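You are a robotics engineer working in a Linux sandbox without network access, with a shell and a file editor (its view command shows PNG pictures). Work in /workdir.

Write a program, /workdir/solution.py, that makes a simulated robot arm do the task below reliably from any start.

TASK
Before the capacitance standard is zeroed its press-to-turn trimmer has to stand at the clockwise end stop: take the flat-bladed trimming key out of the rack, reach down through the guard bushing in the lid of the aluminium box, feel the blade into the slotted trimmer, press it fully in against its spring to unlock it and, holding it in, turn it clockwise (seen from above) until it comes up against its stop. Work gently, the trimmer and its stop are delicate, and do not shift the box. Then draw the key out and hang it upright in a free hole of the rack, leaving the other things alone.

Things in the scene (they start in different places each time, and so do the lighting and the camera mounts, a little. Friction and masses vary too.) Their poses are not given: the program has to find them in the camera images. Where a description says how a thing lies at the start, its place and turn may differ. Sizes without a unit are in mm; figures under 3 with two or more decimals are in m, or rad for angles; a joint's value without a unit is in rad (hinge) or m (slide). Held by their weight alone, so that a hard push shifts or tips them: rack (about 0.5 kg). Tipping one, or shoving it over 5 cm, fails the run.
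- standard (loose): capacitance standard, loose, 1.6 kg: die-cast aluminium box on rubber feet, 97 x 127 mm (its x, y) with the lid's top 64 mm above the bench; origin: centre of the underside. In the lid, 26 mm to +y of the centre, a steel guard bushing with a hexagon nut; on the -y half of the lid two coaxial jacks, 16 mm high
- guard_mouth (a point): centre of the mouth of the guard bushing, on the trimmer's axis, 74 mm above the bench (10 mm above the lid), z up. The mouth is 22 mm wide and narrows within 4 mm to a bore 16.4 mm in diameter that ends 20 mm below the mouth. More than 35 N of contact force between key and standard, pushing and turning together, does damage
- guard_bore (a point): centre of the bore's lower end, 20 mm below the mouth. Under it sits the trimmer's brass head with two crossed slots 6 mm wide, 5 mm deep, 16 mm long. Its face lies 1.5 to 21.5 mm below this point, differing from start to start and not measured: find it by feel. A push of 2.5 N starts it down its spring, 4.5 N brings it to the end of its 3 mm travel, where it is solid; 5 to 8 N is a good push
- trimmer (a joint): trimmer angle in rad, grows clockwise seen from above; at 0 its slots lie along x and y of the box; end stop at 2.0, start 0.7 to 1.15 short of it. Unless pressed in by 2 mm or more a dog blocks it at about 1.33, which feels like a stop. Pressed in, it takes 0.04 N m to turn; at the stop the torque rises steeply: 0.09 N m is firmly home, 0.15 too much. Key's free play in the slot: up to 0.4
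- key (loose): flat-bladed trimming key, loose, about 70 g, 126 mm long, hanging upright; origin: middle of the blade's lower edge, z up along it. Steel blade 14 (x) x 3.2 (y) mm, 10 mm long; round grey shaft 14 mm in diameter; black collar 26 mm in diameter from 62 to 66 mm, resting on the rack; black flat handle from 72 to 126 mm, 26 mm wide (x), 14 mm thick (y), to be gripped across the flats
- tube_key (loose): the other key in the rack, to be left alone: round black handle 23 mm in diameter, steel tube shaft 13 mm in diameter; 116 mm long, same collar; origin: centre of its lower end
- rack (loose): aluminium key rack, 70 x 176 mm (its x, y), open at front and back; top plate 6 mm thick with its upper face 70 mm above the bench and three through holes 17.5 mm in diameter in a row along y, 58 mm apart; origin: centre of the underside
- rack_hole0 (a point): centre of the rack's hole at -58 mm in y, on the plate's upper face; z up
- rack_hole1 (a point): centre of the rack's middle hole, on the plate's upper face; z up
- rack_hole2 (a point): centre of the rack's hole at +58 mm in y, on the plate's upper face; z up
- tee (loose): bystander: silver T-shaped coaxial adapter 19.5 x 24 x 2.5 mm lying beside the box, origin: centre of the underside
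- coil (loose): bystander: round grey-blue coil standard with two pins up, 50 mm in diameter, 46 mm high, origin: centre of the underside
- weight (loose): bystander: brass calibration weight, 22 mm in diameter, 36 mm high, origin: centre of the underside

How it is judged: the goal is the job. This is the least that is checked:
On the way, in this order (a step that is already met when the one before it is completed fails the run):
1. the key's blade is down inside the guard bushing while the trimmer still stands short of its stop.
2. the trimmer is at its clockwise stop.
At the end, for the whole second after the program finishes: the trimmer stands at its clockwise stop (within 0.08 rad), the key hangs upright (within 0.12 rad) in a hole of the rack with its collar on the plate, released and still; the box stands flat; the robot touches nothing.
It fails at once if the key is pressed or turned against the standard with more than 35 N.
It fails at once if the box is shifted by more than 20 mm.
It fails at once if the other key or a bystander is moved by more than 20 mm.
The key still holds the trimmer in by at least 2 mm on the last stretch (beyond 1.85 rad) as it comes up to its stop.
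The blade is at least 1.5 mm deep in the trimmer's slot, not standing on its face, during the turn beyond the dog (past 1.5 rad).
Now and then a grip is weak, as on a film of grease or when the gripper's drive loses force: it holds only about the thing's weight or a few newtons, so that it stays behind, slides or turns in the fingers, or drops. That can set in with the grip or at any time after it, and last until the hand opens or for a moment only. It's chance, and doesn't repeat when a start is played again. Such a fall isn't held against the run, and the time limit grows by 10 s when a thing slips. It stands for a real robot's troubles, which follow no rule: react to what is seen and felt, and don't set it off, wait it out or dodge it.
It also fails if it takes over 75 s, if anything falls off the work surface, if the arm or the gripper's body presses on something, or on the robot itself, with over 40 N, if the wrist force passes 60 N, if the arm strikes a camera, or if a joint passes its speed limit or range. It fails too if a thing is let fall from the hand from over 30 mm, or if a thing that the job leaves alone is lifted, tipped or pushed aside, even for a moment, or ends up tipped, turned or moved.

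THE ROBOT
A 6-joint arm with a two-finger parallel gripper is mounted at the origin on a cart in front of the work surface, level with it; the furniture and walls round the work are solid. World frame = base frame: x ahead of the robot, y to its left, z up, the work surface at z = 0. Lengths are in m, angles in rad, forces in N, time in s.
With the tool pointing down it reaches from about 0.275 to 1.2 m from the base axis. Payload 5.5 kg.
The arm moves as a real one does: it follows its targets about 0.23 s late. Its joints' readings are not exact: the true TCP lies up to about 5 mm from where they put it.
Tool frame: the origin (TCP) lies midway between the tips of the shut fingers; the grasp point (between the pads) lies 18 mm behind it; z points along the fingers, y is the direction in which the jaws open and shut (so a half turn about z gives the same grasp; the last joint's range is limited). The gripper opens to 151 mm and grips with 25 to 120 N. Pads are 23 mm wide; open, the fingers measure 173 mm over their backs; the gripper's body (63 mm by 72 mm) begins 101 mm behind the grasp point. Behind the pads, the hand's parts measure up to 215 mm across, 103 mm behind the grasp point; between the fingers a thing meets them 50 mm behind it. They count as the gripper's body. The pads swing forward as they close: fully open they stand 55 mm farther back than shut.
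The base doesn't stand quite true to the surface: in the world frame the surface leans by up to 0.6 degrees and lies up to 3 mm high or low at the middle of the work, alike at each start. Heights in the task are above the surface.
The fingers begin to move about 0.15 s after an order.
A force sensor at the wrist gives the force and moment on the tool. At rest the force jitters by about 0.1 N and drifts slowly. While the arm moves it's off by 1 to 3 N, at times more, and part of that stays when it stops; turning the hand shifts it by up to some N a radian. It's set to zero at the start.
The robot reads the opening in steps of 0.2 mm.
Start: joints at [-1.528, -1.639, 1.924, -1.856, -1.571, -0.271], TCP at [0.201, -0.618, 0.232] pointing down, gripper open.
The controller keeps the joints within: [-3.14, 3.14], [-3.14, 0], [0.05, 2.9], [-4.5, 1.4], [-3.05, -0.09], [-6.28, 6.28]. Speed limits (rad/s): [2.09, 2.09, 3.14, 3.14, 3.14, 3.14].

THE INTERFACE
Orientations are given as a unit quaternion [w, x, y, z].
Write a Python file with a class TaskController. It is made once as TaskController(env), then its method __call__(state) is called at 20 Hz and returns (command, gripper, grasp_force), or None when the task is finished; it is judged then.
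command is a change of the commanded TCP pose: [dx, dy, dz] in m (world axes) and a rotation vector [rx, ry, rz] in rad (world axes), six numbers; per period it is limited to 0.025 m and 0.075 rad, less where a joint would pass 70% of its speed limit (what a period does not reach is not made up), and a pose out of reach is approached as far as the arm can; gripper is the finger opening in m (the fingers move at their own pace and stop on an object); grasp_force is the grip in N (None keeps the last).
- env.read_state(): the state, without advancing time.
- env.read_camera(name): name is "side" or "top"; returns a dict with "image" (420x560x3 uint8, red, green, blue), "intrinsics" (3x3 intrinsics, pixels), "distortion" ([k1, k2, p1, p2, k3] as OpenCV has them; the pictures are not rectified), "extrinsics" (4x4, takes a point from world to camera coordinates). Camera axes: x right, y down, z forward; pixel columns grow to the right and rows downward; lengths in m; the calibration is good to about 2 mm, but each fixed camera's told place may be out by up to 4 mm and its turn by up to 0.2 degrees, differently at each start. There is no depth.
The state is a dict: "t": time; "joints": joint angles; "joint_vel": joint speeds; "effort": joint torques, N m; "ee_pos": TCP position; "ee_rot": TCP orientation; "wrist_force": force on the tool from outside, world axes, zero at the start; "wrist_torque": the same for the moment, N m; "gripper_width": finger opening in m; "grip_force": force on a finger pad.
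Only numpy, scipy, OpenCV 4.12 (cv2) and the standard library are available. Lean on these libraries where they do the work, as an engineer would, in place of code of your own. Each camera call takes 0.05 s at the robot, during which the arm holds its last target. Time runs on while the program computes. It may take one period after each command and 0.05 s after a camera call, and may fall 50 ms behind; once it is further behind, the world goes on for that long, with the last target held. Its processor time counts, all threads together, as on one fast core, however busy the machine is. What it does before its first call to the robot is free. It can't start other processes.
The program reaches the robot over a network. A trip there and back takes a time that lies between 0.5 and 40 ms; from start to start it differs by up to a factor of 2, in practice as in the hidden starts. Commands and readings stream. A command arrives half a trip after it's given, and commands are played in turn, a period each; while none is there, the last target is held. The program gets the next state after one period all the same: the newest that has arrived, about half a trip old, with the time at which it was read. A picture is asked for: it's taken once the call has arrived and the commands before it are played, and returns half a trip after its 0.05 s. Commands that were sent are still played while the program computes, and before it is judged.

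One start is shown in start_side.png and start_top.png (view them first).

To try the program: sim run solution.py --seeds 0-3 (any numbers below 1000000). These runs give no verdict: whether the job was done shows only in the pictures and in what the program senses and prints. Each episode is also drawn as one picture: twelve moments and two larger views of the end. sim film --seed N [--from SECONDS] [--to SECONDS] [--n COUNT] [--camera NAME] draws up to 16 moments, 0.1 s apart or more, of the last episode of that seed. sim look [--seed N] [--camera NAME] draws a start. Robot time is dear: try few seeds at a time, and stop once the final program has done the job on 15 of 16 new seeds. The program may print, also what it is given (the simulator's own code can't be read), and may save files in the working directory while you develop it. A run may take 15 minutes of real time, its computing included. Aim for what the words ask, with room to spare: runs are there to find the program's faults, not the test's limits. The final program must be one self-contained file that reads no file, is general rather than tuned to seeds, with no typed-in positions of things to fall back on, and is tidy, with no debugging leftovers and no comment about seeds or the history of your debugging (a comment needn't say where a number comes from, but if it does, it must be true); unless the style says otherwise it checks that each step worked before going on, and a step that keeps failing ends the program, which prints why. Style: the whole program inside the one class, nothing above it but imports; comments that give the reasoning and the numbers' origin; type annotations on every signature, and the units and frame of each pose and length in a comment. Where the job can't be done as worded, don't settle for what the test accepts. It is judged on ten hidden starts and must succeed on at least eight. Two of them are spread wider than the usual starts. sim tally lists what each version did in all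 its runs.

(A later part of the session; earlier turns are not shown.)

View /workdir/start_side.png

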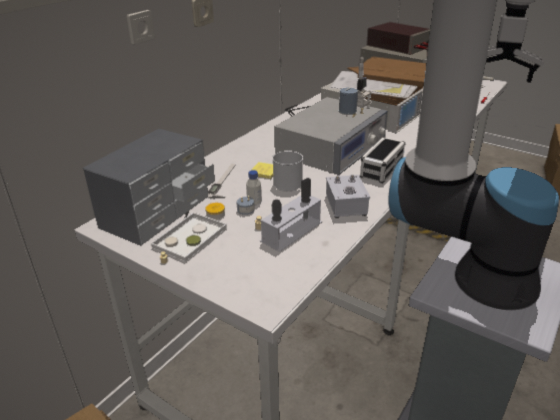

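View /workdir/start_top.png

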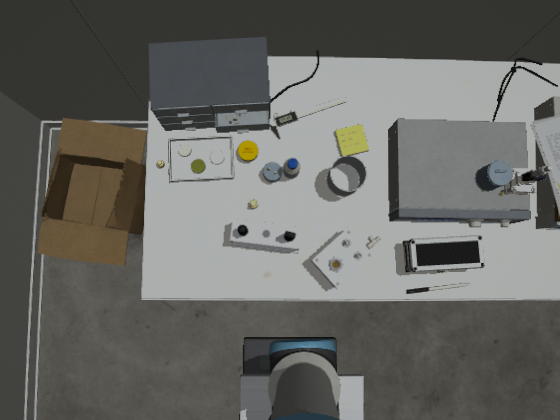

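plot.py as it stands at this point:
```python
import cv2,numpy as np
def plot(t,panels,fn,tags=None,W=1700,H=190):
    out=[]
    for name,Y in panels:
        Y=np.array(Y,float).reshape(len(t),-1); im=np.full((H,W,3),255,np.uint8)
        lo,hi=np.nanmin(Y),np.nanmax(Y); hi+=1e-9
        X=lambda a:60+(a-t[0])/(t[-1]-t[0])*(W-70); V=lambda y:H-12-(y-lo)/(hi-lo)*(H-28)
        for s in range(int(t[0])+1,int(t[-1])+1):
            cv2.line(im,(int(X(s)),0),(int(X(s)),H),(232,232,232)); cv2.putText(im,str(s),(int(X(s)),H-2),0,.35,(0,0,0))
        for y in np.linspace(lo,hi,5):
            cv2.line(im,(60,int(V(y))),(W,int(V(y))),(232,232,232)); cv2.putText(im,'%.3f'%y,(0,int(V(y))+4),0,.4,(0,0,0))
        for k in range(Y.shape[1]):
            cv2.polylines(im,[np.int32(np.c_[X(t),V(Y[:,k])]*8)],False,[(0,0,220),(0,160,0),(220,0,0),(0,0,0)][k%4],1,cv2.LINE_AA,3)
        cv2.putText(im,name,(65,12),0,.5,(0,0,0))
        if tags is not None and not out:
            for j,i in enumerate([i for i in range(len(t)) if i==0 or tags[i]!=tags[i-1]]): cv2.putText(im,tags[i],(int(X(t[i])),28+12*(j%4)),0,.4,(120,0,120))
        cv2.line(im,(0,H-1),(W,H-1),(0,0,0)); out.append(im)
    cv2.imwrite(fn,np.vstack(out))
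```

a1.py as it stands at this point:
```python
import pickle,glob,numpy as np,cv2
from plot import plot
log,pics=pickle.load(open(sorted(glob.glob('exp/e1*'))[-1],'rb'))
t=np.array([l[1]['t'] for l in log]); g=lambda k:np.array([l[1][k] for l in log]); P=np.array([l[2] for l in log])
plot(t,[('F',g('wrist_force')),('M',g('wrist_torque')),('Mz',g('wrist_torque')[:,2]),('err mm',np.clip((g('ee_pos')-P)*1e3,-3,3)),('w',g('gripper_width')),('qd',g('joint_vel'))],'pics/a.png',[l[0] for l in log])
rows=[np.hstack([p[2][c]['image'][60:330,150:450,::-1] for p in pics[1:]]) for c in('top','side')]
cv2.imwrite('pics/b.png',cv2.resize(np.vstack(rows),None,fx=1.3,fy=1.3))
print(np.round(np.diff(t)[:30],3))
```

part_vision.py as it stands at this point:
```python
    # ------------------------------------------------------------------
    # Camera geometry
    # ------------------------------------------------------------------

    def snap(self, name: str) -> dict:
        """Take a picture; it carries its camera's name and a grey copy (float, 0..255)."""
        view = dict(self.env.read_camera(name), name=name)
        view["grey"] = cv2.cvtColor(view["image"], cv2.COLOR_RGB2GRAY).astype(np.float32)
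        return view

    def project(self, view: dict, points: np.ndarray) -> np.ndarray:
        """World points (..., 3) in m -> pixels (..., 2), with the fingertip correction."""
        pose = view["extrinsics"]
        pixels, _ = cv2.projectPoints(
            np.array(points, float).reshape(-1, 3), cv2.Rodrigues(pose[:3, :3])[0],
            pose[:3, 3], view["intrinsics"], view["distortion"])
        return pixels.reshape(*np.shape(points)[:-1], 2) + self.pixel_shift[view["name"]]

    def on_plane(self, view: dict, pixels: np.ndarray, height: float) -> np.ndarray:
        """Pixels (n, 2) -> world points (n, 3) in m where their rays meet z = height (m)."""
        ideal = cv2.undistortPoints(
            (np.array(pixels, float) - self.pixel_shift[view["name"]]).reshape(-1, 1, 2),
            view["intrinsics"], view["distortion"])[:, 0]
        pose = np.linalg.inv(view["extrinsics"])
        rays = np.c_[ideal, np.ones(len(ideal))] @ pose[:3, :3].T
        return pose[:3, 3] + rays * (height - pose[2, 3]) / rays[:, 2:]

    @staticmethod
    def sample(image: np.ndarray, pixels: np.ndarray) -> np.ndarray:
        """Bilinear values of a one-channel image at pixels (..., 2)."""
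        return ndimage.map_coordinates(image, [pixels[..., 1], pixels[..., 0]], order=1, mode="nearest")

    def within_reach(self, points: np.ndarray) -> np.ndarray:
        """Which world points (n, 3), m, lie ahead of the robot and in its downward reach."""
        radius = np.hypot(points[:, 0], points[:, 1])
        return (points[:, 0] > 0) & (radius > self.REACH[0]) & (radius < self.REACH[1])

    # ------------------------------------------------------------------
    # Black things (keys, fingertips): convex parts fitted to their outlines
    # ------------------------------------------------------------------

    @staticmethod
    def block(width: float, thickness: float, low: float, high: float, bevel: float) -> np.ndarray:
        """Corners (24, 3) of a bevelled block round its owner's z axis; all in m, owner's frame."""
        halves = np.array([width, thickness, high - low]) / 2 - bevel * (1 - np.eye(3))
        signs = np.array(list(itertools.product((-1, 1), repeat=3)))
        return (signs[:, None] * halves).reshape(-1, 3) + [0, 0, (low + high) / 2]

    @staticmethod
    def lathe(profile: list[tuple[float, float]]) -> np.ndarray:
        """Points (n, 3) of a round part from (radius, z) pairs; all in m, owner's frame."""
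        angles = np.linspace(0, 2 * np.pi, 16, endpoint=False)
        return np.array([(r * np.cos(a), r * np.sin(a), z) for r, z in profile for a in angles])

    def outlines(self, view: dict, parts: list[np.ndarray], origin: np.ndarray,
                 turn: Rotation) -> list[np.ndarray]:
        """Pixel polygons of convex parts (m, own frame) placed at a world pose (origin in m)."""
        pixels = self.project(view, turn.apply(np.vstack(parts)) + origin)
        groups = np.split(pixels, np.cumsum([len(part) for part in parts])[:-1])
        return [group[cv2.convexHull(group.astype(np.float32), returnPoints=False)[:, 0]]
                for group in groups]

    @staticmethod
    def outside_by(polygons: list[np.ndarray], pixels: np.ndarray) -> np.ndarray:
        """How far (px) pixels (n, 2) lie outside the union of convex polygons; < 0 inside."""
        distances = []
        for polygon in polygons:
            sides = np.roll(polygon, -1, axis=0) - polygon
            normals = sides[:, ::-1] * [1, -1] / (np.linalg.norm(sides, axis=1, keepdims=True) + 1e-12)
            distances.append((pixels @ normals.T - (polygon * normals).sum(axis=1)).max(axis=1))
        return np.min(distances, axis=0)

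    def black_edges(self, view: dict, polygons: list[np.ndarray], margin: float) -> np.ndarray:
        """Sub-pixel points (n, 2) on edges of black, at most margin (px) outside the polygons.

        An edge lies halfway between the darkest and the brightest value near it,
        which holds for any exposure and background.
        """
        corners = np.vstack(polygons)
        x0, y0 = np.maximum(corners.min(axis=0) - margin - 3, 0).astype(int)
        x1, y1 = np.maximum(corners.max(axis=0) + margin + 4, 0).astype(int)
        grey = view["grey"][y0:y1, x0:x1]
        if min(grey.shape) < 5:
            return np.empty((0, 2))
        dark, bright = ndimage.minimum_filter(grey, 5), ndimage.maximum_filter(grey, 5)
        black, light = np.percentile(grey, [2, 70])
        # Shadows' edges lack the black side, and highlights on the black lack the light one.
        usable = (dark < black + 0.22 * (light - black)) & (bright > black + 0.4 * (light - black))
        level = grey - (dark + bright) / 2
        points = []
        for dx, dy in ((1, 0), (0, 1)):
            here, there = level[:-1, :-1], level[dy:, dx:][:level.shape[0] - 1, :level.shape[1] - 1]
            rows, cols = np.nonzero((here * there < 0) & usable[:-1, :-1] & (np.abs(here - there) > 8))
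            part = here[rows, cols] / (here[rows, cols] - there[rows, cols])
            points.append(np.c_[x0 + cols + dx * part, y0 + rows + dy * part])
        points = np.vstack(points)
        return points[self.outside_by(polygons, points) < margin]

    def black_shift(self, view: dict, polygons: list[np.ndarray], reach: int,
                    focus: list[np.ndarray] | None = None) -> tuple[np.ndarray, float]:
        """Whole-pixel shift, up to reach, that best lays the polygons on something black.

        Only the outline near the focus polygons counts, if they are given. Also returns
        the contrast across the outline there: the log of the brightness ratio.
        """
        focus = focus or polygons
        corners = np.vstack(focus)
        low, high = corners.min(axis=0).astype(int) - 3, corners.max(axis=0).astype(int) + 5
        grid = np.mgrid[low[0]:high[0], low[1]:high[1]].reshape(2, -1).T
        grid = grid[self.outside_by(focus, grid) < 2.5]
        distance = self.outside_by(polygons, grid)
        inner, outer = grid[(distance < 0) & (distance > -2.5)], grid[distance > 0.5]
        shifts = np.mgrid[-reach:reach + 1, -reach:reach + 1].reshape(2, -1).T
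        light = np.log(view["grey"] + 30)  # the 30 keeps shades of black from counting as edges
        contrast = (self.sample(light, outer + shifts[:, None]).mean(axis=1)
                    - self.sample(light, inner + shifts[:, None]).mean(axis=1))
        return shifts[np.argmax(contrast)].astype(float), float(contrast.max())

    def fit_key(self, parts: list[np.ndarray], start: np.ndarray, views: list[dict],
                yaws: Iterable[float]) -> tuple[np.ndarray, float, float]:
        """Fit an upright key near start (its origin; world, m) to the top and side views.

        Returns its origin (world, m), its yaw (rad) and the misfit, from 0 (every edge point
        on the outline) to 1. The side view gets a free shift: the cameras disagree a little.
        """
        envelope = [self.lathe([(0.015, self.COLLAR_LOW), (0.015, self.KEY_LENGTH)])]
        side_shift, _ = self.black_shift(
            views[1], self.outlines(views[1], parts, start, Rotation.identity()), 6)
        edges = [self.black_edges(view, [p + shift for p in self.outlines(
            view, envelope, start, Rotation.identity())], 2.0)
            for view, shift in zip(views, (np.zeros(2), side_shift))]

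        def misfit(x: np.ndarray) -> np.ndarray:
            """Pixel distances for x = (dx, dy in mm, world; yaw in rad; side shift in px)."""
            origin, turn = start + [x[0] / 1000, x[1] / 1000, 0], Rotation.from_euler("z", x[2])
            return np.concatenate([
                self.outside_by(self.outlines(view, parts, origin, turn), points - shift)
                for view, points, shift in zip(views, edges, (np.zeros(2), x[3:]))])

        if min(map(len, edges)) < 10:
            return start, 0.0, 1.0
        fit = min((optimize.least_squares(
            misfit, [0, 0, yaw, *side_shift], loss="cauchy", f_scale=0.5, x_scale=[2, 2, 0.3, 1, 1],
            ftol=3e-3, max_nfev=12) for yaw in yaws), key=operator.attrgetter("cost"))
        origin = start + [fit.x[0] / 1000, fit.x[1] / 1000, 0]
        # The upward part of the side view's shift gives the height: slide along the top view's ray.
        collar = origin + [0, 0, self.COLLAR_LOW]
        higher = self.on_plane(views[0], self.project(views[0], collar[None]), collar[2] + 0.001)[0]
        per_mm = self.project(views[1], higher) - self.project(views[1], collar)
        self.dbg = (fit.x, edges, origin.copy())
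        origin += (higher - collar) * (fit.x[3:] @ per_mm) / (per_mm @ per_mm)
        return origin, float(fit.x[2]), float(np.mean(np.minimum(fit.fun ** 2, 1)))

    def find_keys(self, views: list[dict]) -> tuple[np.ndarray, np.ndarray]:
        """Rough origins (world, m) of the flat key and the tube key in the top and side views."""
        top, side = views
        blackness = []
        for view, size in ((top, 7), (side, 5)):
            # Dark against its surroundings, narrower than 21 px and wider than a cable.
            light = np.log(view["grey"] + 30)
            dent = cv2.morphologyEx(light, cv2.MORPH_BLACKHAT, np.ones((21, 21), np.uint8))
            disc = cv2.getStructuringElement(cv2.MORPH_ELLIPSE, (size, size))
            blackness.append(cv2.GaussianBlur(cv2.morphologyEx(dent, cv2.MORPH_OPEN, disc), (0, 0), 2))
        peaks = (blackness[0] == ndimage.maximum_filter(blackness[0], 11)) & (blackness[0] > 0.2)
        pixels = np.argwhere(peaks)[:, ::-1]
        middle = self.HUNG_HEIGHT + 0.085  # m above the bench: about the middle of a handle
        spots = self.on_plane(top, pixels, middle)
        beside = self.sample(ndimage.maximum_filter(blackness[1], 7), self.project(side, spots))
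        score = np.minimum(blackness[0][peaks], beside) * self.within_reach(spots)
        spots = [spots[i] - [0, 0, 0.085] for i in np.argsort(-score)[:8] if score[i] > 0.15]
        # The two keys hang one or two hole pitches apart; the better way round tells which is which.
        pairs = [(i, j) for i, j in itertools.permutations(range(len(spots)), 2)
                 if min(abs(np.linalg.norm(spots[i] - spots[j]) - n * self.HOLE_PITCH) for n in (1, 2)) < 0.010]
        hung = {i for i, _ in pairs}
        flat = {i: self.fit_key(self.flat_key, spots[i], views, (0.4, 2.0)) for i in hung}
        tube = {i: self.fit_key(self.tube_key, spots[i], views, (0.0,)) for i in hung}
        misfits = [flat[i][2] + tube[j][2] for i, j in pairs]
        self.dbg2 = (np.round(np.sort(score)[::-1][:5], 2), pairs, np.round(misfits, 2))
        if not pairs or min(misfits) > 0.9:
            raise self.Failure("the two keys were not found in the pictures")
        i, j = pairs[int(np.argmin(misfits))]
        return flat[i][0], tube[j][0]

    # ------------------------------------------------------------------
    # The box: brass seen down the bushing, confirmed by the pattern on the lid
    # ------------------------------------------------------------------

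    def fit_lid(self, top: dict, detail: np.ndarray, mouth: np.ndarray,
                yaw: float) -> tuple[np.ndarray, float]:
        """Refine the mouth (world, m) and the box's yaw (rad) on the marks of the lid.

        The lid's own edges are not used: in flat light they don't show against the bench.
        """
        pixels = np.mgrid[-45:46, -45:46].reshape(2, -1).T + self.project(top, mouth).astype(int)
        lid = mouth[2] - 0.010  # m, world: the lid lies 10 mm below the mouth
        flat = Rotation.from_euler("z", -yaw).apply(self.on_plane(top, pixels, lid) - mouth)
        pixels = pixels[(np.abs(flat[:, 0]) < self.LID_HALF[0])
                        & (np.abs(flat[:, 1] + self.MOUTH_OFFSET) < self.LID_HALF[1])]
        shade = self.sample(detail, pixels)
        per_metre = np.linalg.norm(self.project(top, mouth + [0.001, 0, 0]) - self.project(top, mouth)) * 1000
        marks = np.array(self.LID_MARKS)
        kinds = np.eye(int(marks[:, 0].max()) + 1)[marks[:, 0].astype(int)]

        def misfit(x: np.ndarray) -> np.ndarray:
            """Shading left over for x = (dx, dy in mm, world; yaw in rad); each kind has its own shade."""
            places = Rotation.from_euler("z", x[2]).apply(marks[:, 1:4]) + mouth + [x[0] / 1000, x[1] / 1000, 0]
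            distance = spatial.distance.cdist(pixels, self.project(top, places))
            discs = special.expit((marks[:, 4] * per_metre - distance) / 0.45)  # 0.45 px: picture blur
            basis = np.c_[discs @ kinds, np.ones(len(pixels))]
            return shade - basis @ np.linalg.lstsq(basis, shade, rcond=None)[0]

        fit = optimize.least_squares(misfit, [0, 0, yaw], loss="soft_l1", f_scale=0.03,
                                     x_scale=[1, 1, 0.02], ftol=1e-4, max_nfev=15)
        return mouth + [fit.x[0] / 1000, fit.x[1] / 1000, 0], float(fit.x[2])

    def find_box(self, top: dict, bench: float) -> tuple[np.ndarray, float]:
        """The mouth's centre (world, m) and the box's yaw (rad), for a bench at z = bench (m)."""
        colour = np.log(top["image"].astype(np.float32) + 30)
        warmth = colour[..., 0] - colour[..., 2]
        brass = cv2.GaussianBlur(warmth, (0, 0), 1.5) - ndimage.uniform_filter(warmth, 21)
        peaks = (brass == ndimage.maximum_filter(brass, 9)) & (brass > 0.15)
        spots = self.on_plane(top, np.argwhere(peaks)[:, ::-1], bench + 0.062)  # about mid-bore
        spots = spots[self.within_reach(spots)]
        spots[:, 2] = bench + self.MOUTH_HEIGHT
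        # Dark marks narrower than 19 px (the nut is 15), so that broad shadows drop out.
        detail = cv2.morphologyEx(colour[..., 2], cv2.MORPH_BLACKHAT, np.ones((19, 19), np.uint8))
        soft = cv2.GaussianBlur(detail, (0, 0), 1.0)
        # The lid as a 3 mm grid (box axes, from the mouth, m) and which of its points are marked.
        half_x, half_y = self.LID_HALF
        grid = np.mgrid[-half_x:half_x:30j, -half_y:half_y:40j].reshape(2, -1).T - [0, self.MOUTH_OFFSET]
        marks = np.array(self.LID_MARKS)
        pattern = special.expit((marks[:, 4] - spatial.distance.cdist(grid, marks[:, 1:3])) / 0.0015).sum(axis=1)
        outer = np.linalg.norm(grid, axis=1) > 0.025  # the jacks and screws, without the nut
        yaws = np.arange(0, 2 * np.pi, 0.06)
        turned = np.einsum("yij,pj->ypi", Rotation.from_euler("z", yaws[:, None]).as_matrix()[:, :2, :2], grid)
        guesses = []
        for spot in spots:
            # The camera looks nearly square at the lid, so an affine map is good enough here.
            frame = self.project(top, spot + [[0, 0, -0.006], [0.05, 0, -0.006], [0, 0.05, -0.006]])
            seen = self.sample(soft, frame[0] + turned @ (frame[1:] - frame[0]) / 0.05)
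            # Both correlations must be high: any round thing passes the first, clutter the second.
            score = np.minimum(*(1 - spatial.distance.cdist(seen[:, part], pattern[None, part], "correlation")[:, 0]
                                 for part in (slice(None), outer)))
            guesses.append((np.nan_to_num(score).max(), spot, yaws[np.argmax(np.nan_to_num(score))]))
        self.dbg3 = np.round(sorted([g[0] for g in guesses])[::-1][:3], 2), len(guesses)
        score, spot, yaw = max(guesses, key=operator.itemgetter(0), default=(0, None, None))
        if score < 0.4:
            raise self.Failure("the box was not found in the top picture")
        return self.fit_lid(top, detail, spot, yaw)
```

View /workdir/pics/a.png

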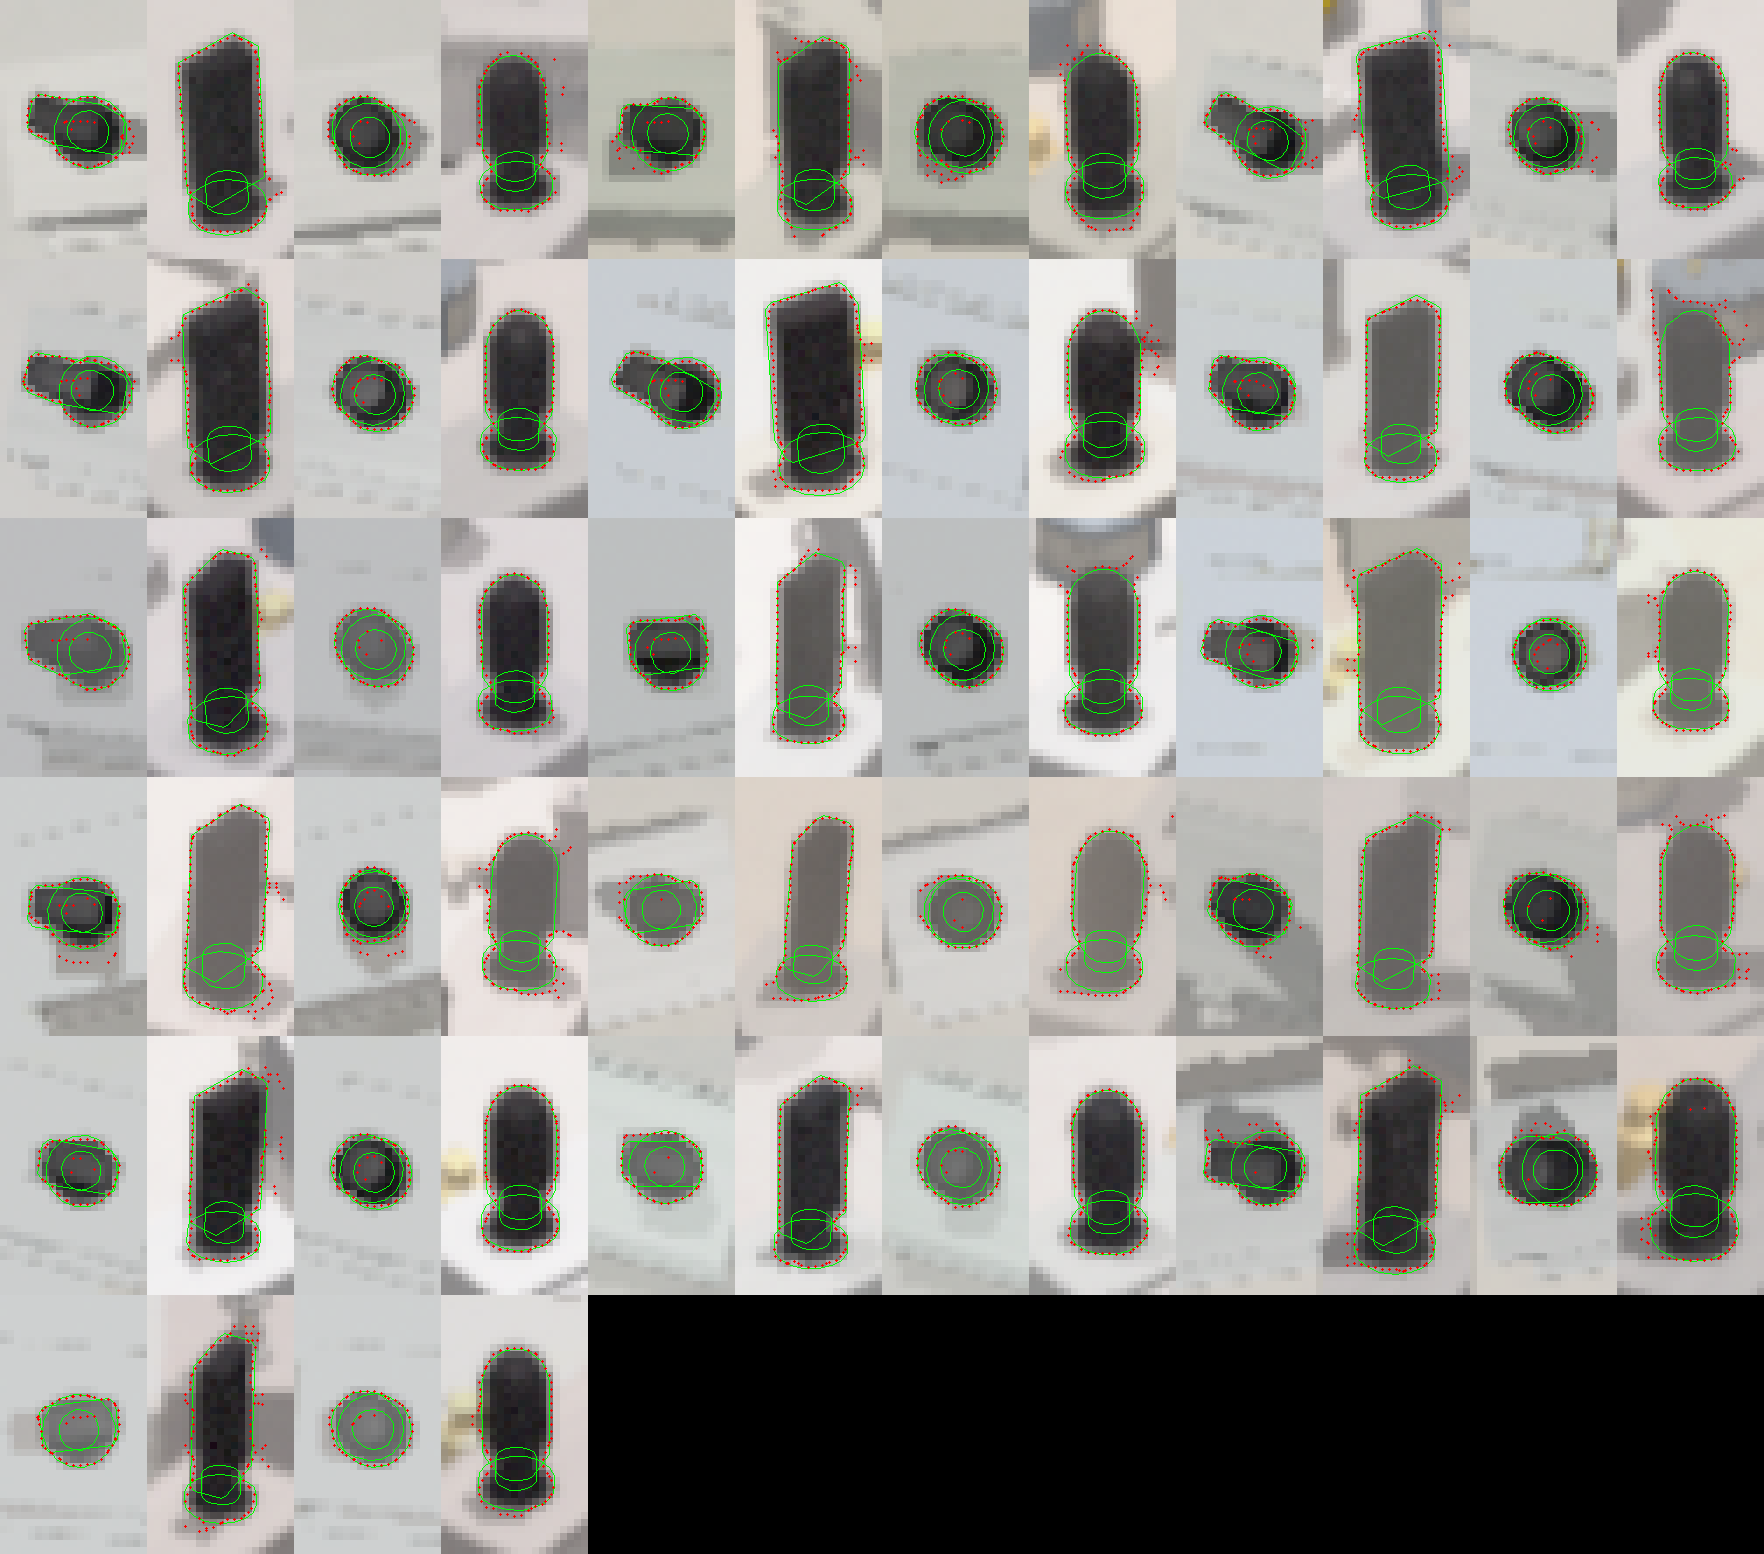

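```bash
cd /workdir; sed -i 's/(0.4, 2.0))/(0.0, 1.05, 2.1))/; s/bright > black + 0.4 \*/bright > black + 0.33 */; s/Rotation.identity()), 6)/Rotation.identity()), 8)/; s/maximum_filter(blackness\[1\], 7)/maximum_filter(blackness[1], 11)/' part_vision.py
cat > exp2_body.py <<'E'

    def __call__(self,s):
        self.state=s
        if not hasattr(self,'g'):
            self.g=self.run(); self.log=[]; self.pics=[]; self.w=0.; self.tag=''; self.F0=np.zeros(3); self.M0=np.zeros(3); self.info={}
        try: c=next(self.g)
        except (StopIteration,self.Failure) as e:
            import pickle,os,time; print(repr(e))
            pickle.dump((self.log,self.pics,self.info),open('/workdir/exp/e2_%d_%d.pkl'%(time.time(),os.getpid()),'wb')); return None
        self.log.append((self.tag,s,self.p.copy(),self.r.as_quat(),self.F0,self.M0))
        return c,self.w,60.
    def down(self,y): return Rotation.from_euler('z',y)*Rotation.from_euler('x',np.pi)
    def step(self,p,r):
        c=np.r_[p-self.p,(r*self.r.inv()).as_rotvec()]; self.p=np.array(p,float); self.r=r
        yield c
    def move(self,p,r,arc=0,v=.28):
        p0,r0=self.p.copy(),self.r; rv=(r*r0.inv()).as_rotvec(); d=np.linalg.norm(p-p0)
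        n=int(20*max(d/v,np.linalg.norm(rv)/.9,np.sqrt(6*d/1.0)))+1
        for i in range(1,n+1):
            u=i/n; u=u*u*(3-2*u)
            yield from self.step(p0+u*(np.array(p)-p0)+[0,0,arc*np.sin(np.pi*u)],Rotation.from_rotvec(rv*u)*r0)
    def wait(self,T):
        for i in range(int(T*20)): yield np.zeros(6)
    def tare(self):
        yield from self.wait(.45);F=[];M=[]
        for i in range(6):
            F.append(self.state['wrist_force']);M.append(self.state['wrist_torque']);yield np.zeros(6)
        self.F0=np.mean(F,0);self.M0=np.mean(M,0)
    def fz(self): return self.state['wrist_force'][2]-self.F0[2]
    def mz(self): return self.state['wrist_torque'][2]-self.M0[2]
    def comply(self,dz=0,dyaw=0):
        m=self.state['wrist_torque']-self.M0; f=np.array([-m[1],m[0]])/.33; n=np.linalg.norm(f)
        d=f/(n+1e-9)*min(max(n-.2,0)*.0003,.003)*.05
        yield from self.step(self.p+[d[0],d[1],dz],Rotation.from_euler('z',dyaw)*self.r)
    def pic(self,n):
        V=[self.snap('top'),self.snap('side')]; self.pics.append((n,self.state,V)); return V
    def run(self):
        self.p=self.state['ee_pos'].copy(); self.r=Rotation.from_quat(self.state['ee_rot'],scalar_first=True)
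        V=self.pic('start'); key,tube=self.find_keys(V); mouth,by=self.find_box(V[0],0)
        base=key*.7+mouth*.3; G=np.mgrid[-.08:.081:.01,-.08:.081:.01].reshape(2,-1).T
        P=np.c_[base[:2]+G,np.full(len(G),.175)]
        L=np.min([self.sample(ndimage.minimum_filter(v['grey'],21),self.project(v,P))/np.percentile(v['grey'],90) for v in V],0)
        sc=np.minimum(L,.7)-2*np.linalg.norm(G,axis=1)-10*(np.hypot(P[:,0],P[:,1])<.52); p=P[np.argmax(sc)]; print(p,L[np.argmax(sc)])
        az=np.arctan2(p[1],p[0])+.15; az=max(az,.35)
        r=Rotation.from_euler('z',az)*Rotation.from_euler('y',-.6)*self.down(-np.pi/2)
        self.tag='transit'; yield from self.move(p,r,.12); yield from self.wait(.6)
        W=self.pic('cal'); s=self.state; rr=Rotation.from_quat(s['ee_rot'],scalar_first=True)
        tip=self.block(.023,.019,-.040,0,.001); front=self.block(.023,.019,-.012,0,.001)
        for v in W:
            poly=self.outlines(v,[tip],s['ee_pos'],rr); foc=self.outlines(v,[front],s['ee_pos'],rr)
            sh,con=self.black_shift(v,poly,8,foc); e=self.black_edges(v,[foc[0]+sh],2.0)
            def mis(x): return self.outside_by(poly,e-x)
            f=optimize.least_squares(mis,sh,loss='cauchy',f_scale=.5); print(v['name'],sh,con,f.x,np.mean(np.minimum(f.fun**2,1)),len(e))
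            self.pixel_shift[v['name']]=f.x
        key=self.on_plane(V[0],self.project(V[0],key[None]+[0,0,.085])-self.pixel_shift['top'],.093)[0]-[0,0,.085]
        key,ky,mis=self.fit_key(self.flat_key,key,V,(0,1.05,2.1)); print('key',key,ky,mis,self.dbg[0])
        bench=key[2]-.008; mouth,by=self.find_box(V[0],bench); print('mouth',mouth,by)
        self.info=dict(key=key,ky=ky,mouth=mouth,by=by,shift=self.pixel_shift)
        y0=az-np.pi/2; ky=y0+(ky-y0+np.pi/2)%np.pi-np.pi/2; H=.078
        self.w=.045; self.tag='above'; yield from self.move(key+[0,0,.150],self.down(ky))
        yield from self.move(key+[0,0,H],self.r); yield from self.tare(); self.pic('pregrip')
        self.tag='close'
        for w in np.r_[np.linspace(.04,.022,4),np.linspace(.022,.010,16),np.zeros(14)]:
            self.w=w; yield from self.comply()
        hang=self.p.copy(); self.pic('grip'); self.tag='lift'
        for i in range(20): yield from self.comply(.0015)
        yield from self.wait(.5); self.pic('lift30')
        for i in range(16): yield from self.comply(.0025)
        yield from self.move(np.r_[self.p[:2],hang[2]+.135],self.r); yield from self.wait(.4); self.pic('high')
        y=by-.8; y=ky+.5+(y-ky-.5+np.pi/4)%(np.pi/2)-np.pi/4; self.info['y0']=y
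        self.tag='carry'; yield from self.move(np.r_[mouth[:2],self.p[2]],self.down(y)); yield from self.wait(.4); self.pic('over')
        yield from self.move(mouth+[0,0,H+.008],self.r); yield from self.tare(); self.pic('hover')
        self.tag='in'
        while self.fz()<1.5 and self.p[2]>mouth[2]+H-.05: yield from self.comply(-.0002)
        self.tag='press'
        while self.fz()<6 and self.p[2]>mouth[2]+H-.055: yield from self.comply(-.00004)
        for i in range(12): yield from self.comply()
        self.tag='turn'; a=0
        while a<1.7 and self.mz()<.085:
            if self.fz()<4.5 and self.p[2]>mouth[2]+H-.055:
                self.tag='repress'
                while self.fz()<6 and self.p[2]>mouth[2]+H-.055: yield from self.comply(-.00015 if self.fz()<1.5 else -.00004)
                self.tag='turn'
            da=.0125 if a<1.2 else .0025; a+=da
            yield from self.comply(0,-da)
        print('turned',a+.8); self.tag='hold'
        for i in range(10): yield from self.comply()
        self.tag='back'
        for i in range(20): yield from self.comply(0,.0075)
        self.pic('turned'); self.tag='out'
        for i in range(20): yield from self.comply(.0003)
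        while self.p[2]<mouth[2]+H+.01: yield from self.comply(.0015)
        yield from self.move(np.r_[self.p[:2],hang[2]+.135],self.r); yield from self.wait(.4); self.pic('high2')
        self.tag='carry'; yield from self.move(hang+[0,0,.135],self.down(ky))
        yield from self.move(hang+[0,0,.068],self.r); yield from self.tare(); self.pic('hover2'); self.tag='hang'
        while self.fz()<2 and self.p[2]>hang[2]-.004:
            h=self.p[2]-hang[2]; yield from self.comply(-.00025 if h>.048 else -.0015 if h>.005 else -.0001)
        print('hung',self.state['ee_pos']-hang); yield from self.wait(.5)
        self.w=.045; yield from self.wait(.6); yield from self.move(self.p+[0,0,.09],self.r); yield from self.wait(.4); self.pic('end')
E
cat head_v.py part_vision.py exp2_body.py > exp2.py; sim run exp2.py --seeds 2
cat > a4.py <<'E'
import pickle,glob,numpy as np,cv2,sys
from plot import plot
from scipy.spatial.transform import Rotation as R
log,pics,info=pickle.load(open(sorted(glob.glob('exp/e2*'))[int(sys.argv[1])],'rb'))
t0,t1=map(float,sys.argv[2:4]); log=[l for l in log if t0<l[1]['t']<t1]
t=np.array([l[1]['t'] for l in log]); g=lambda k:np.array([l[1][k] for l in log]); P=np.array([l[2] for l in log]);F0=np.array([l[4] for l in log]);M0=np.array([l[5] for l in log])
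M=g('wrist_torque')-M0;x=R.from_quat(g('ee_rot'),scalar_first=True).apply([1,0,0]);yaw=np.unwrap(np.arctan2(x[:,1],x[:,0]))
plot(t,[('F',g('wrist_force')-F0),('lat',np.clip(np.c_[-M[:,1],M[:,0]]/.33,-8,8)),('Mz',M[:,2]),('z',np.c_[g('ee_pos')[:,2],P[:,2]]*1e3),('xy',(g('ee_pos')[:,:2]-g('ee_pos')[len(t)//2,:2])*1e3),('yaw',yaw),('w',np.c_[g('gripper_width')*1e3,g('grip_force')])],'pics/a.png',[l[0] for l in log])
E
python3 a4.py -1 0 80
```

View /workdir/pics/a.png

```text
seed 2: ran (69.02 s, 0.71 s of it while the program computed)
  peaks (forces smoothed over 0.04 s; joint_speed as a share of its limit): {'wrist_N': 31.33, 'joint_speed': 0.44}
  printed:
    [0.59595009 0.22409122 0.175     ] 0.82275534
    top [-2.  0.] 1.486799955368042 [-1.94049371 -0.90293952] 0.2996238586952064 47
    side [-3.  2.] 1.2596707344055176 [-2.92200659  2.02849802] 0.112112960440195 38
    key [0.55382865 0.27781226 0.00681671] 1.0444979907567773 0.24171509347743397 [-0.00576029  0.09012605  1.04449799 -0.38083182  0.38042311]
    mouth [0.51843432 0.01444879 0.07281671] 5.751707113929187
    turned 2.502499999999987
    hung [9.09295341e-05 9.28999586e-07 4.90883911e-02]
    StopIteration()
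seed 2 drawn, picture: /workdir/pics/film_18_2.png
1 run
```

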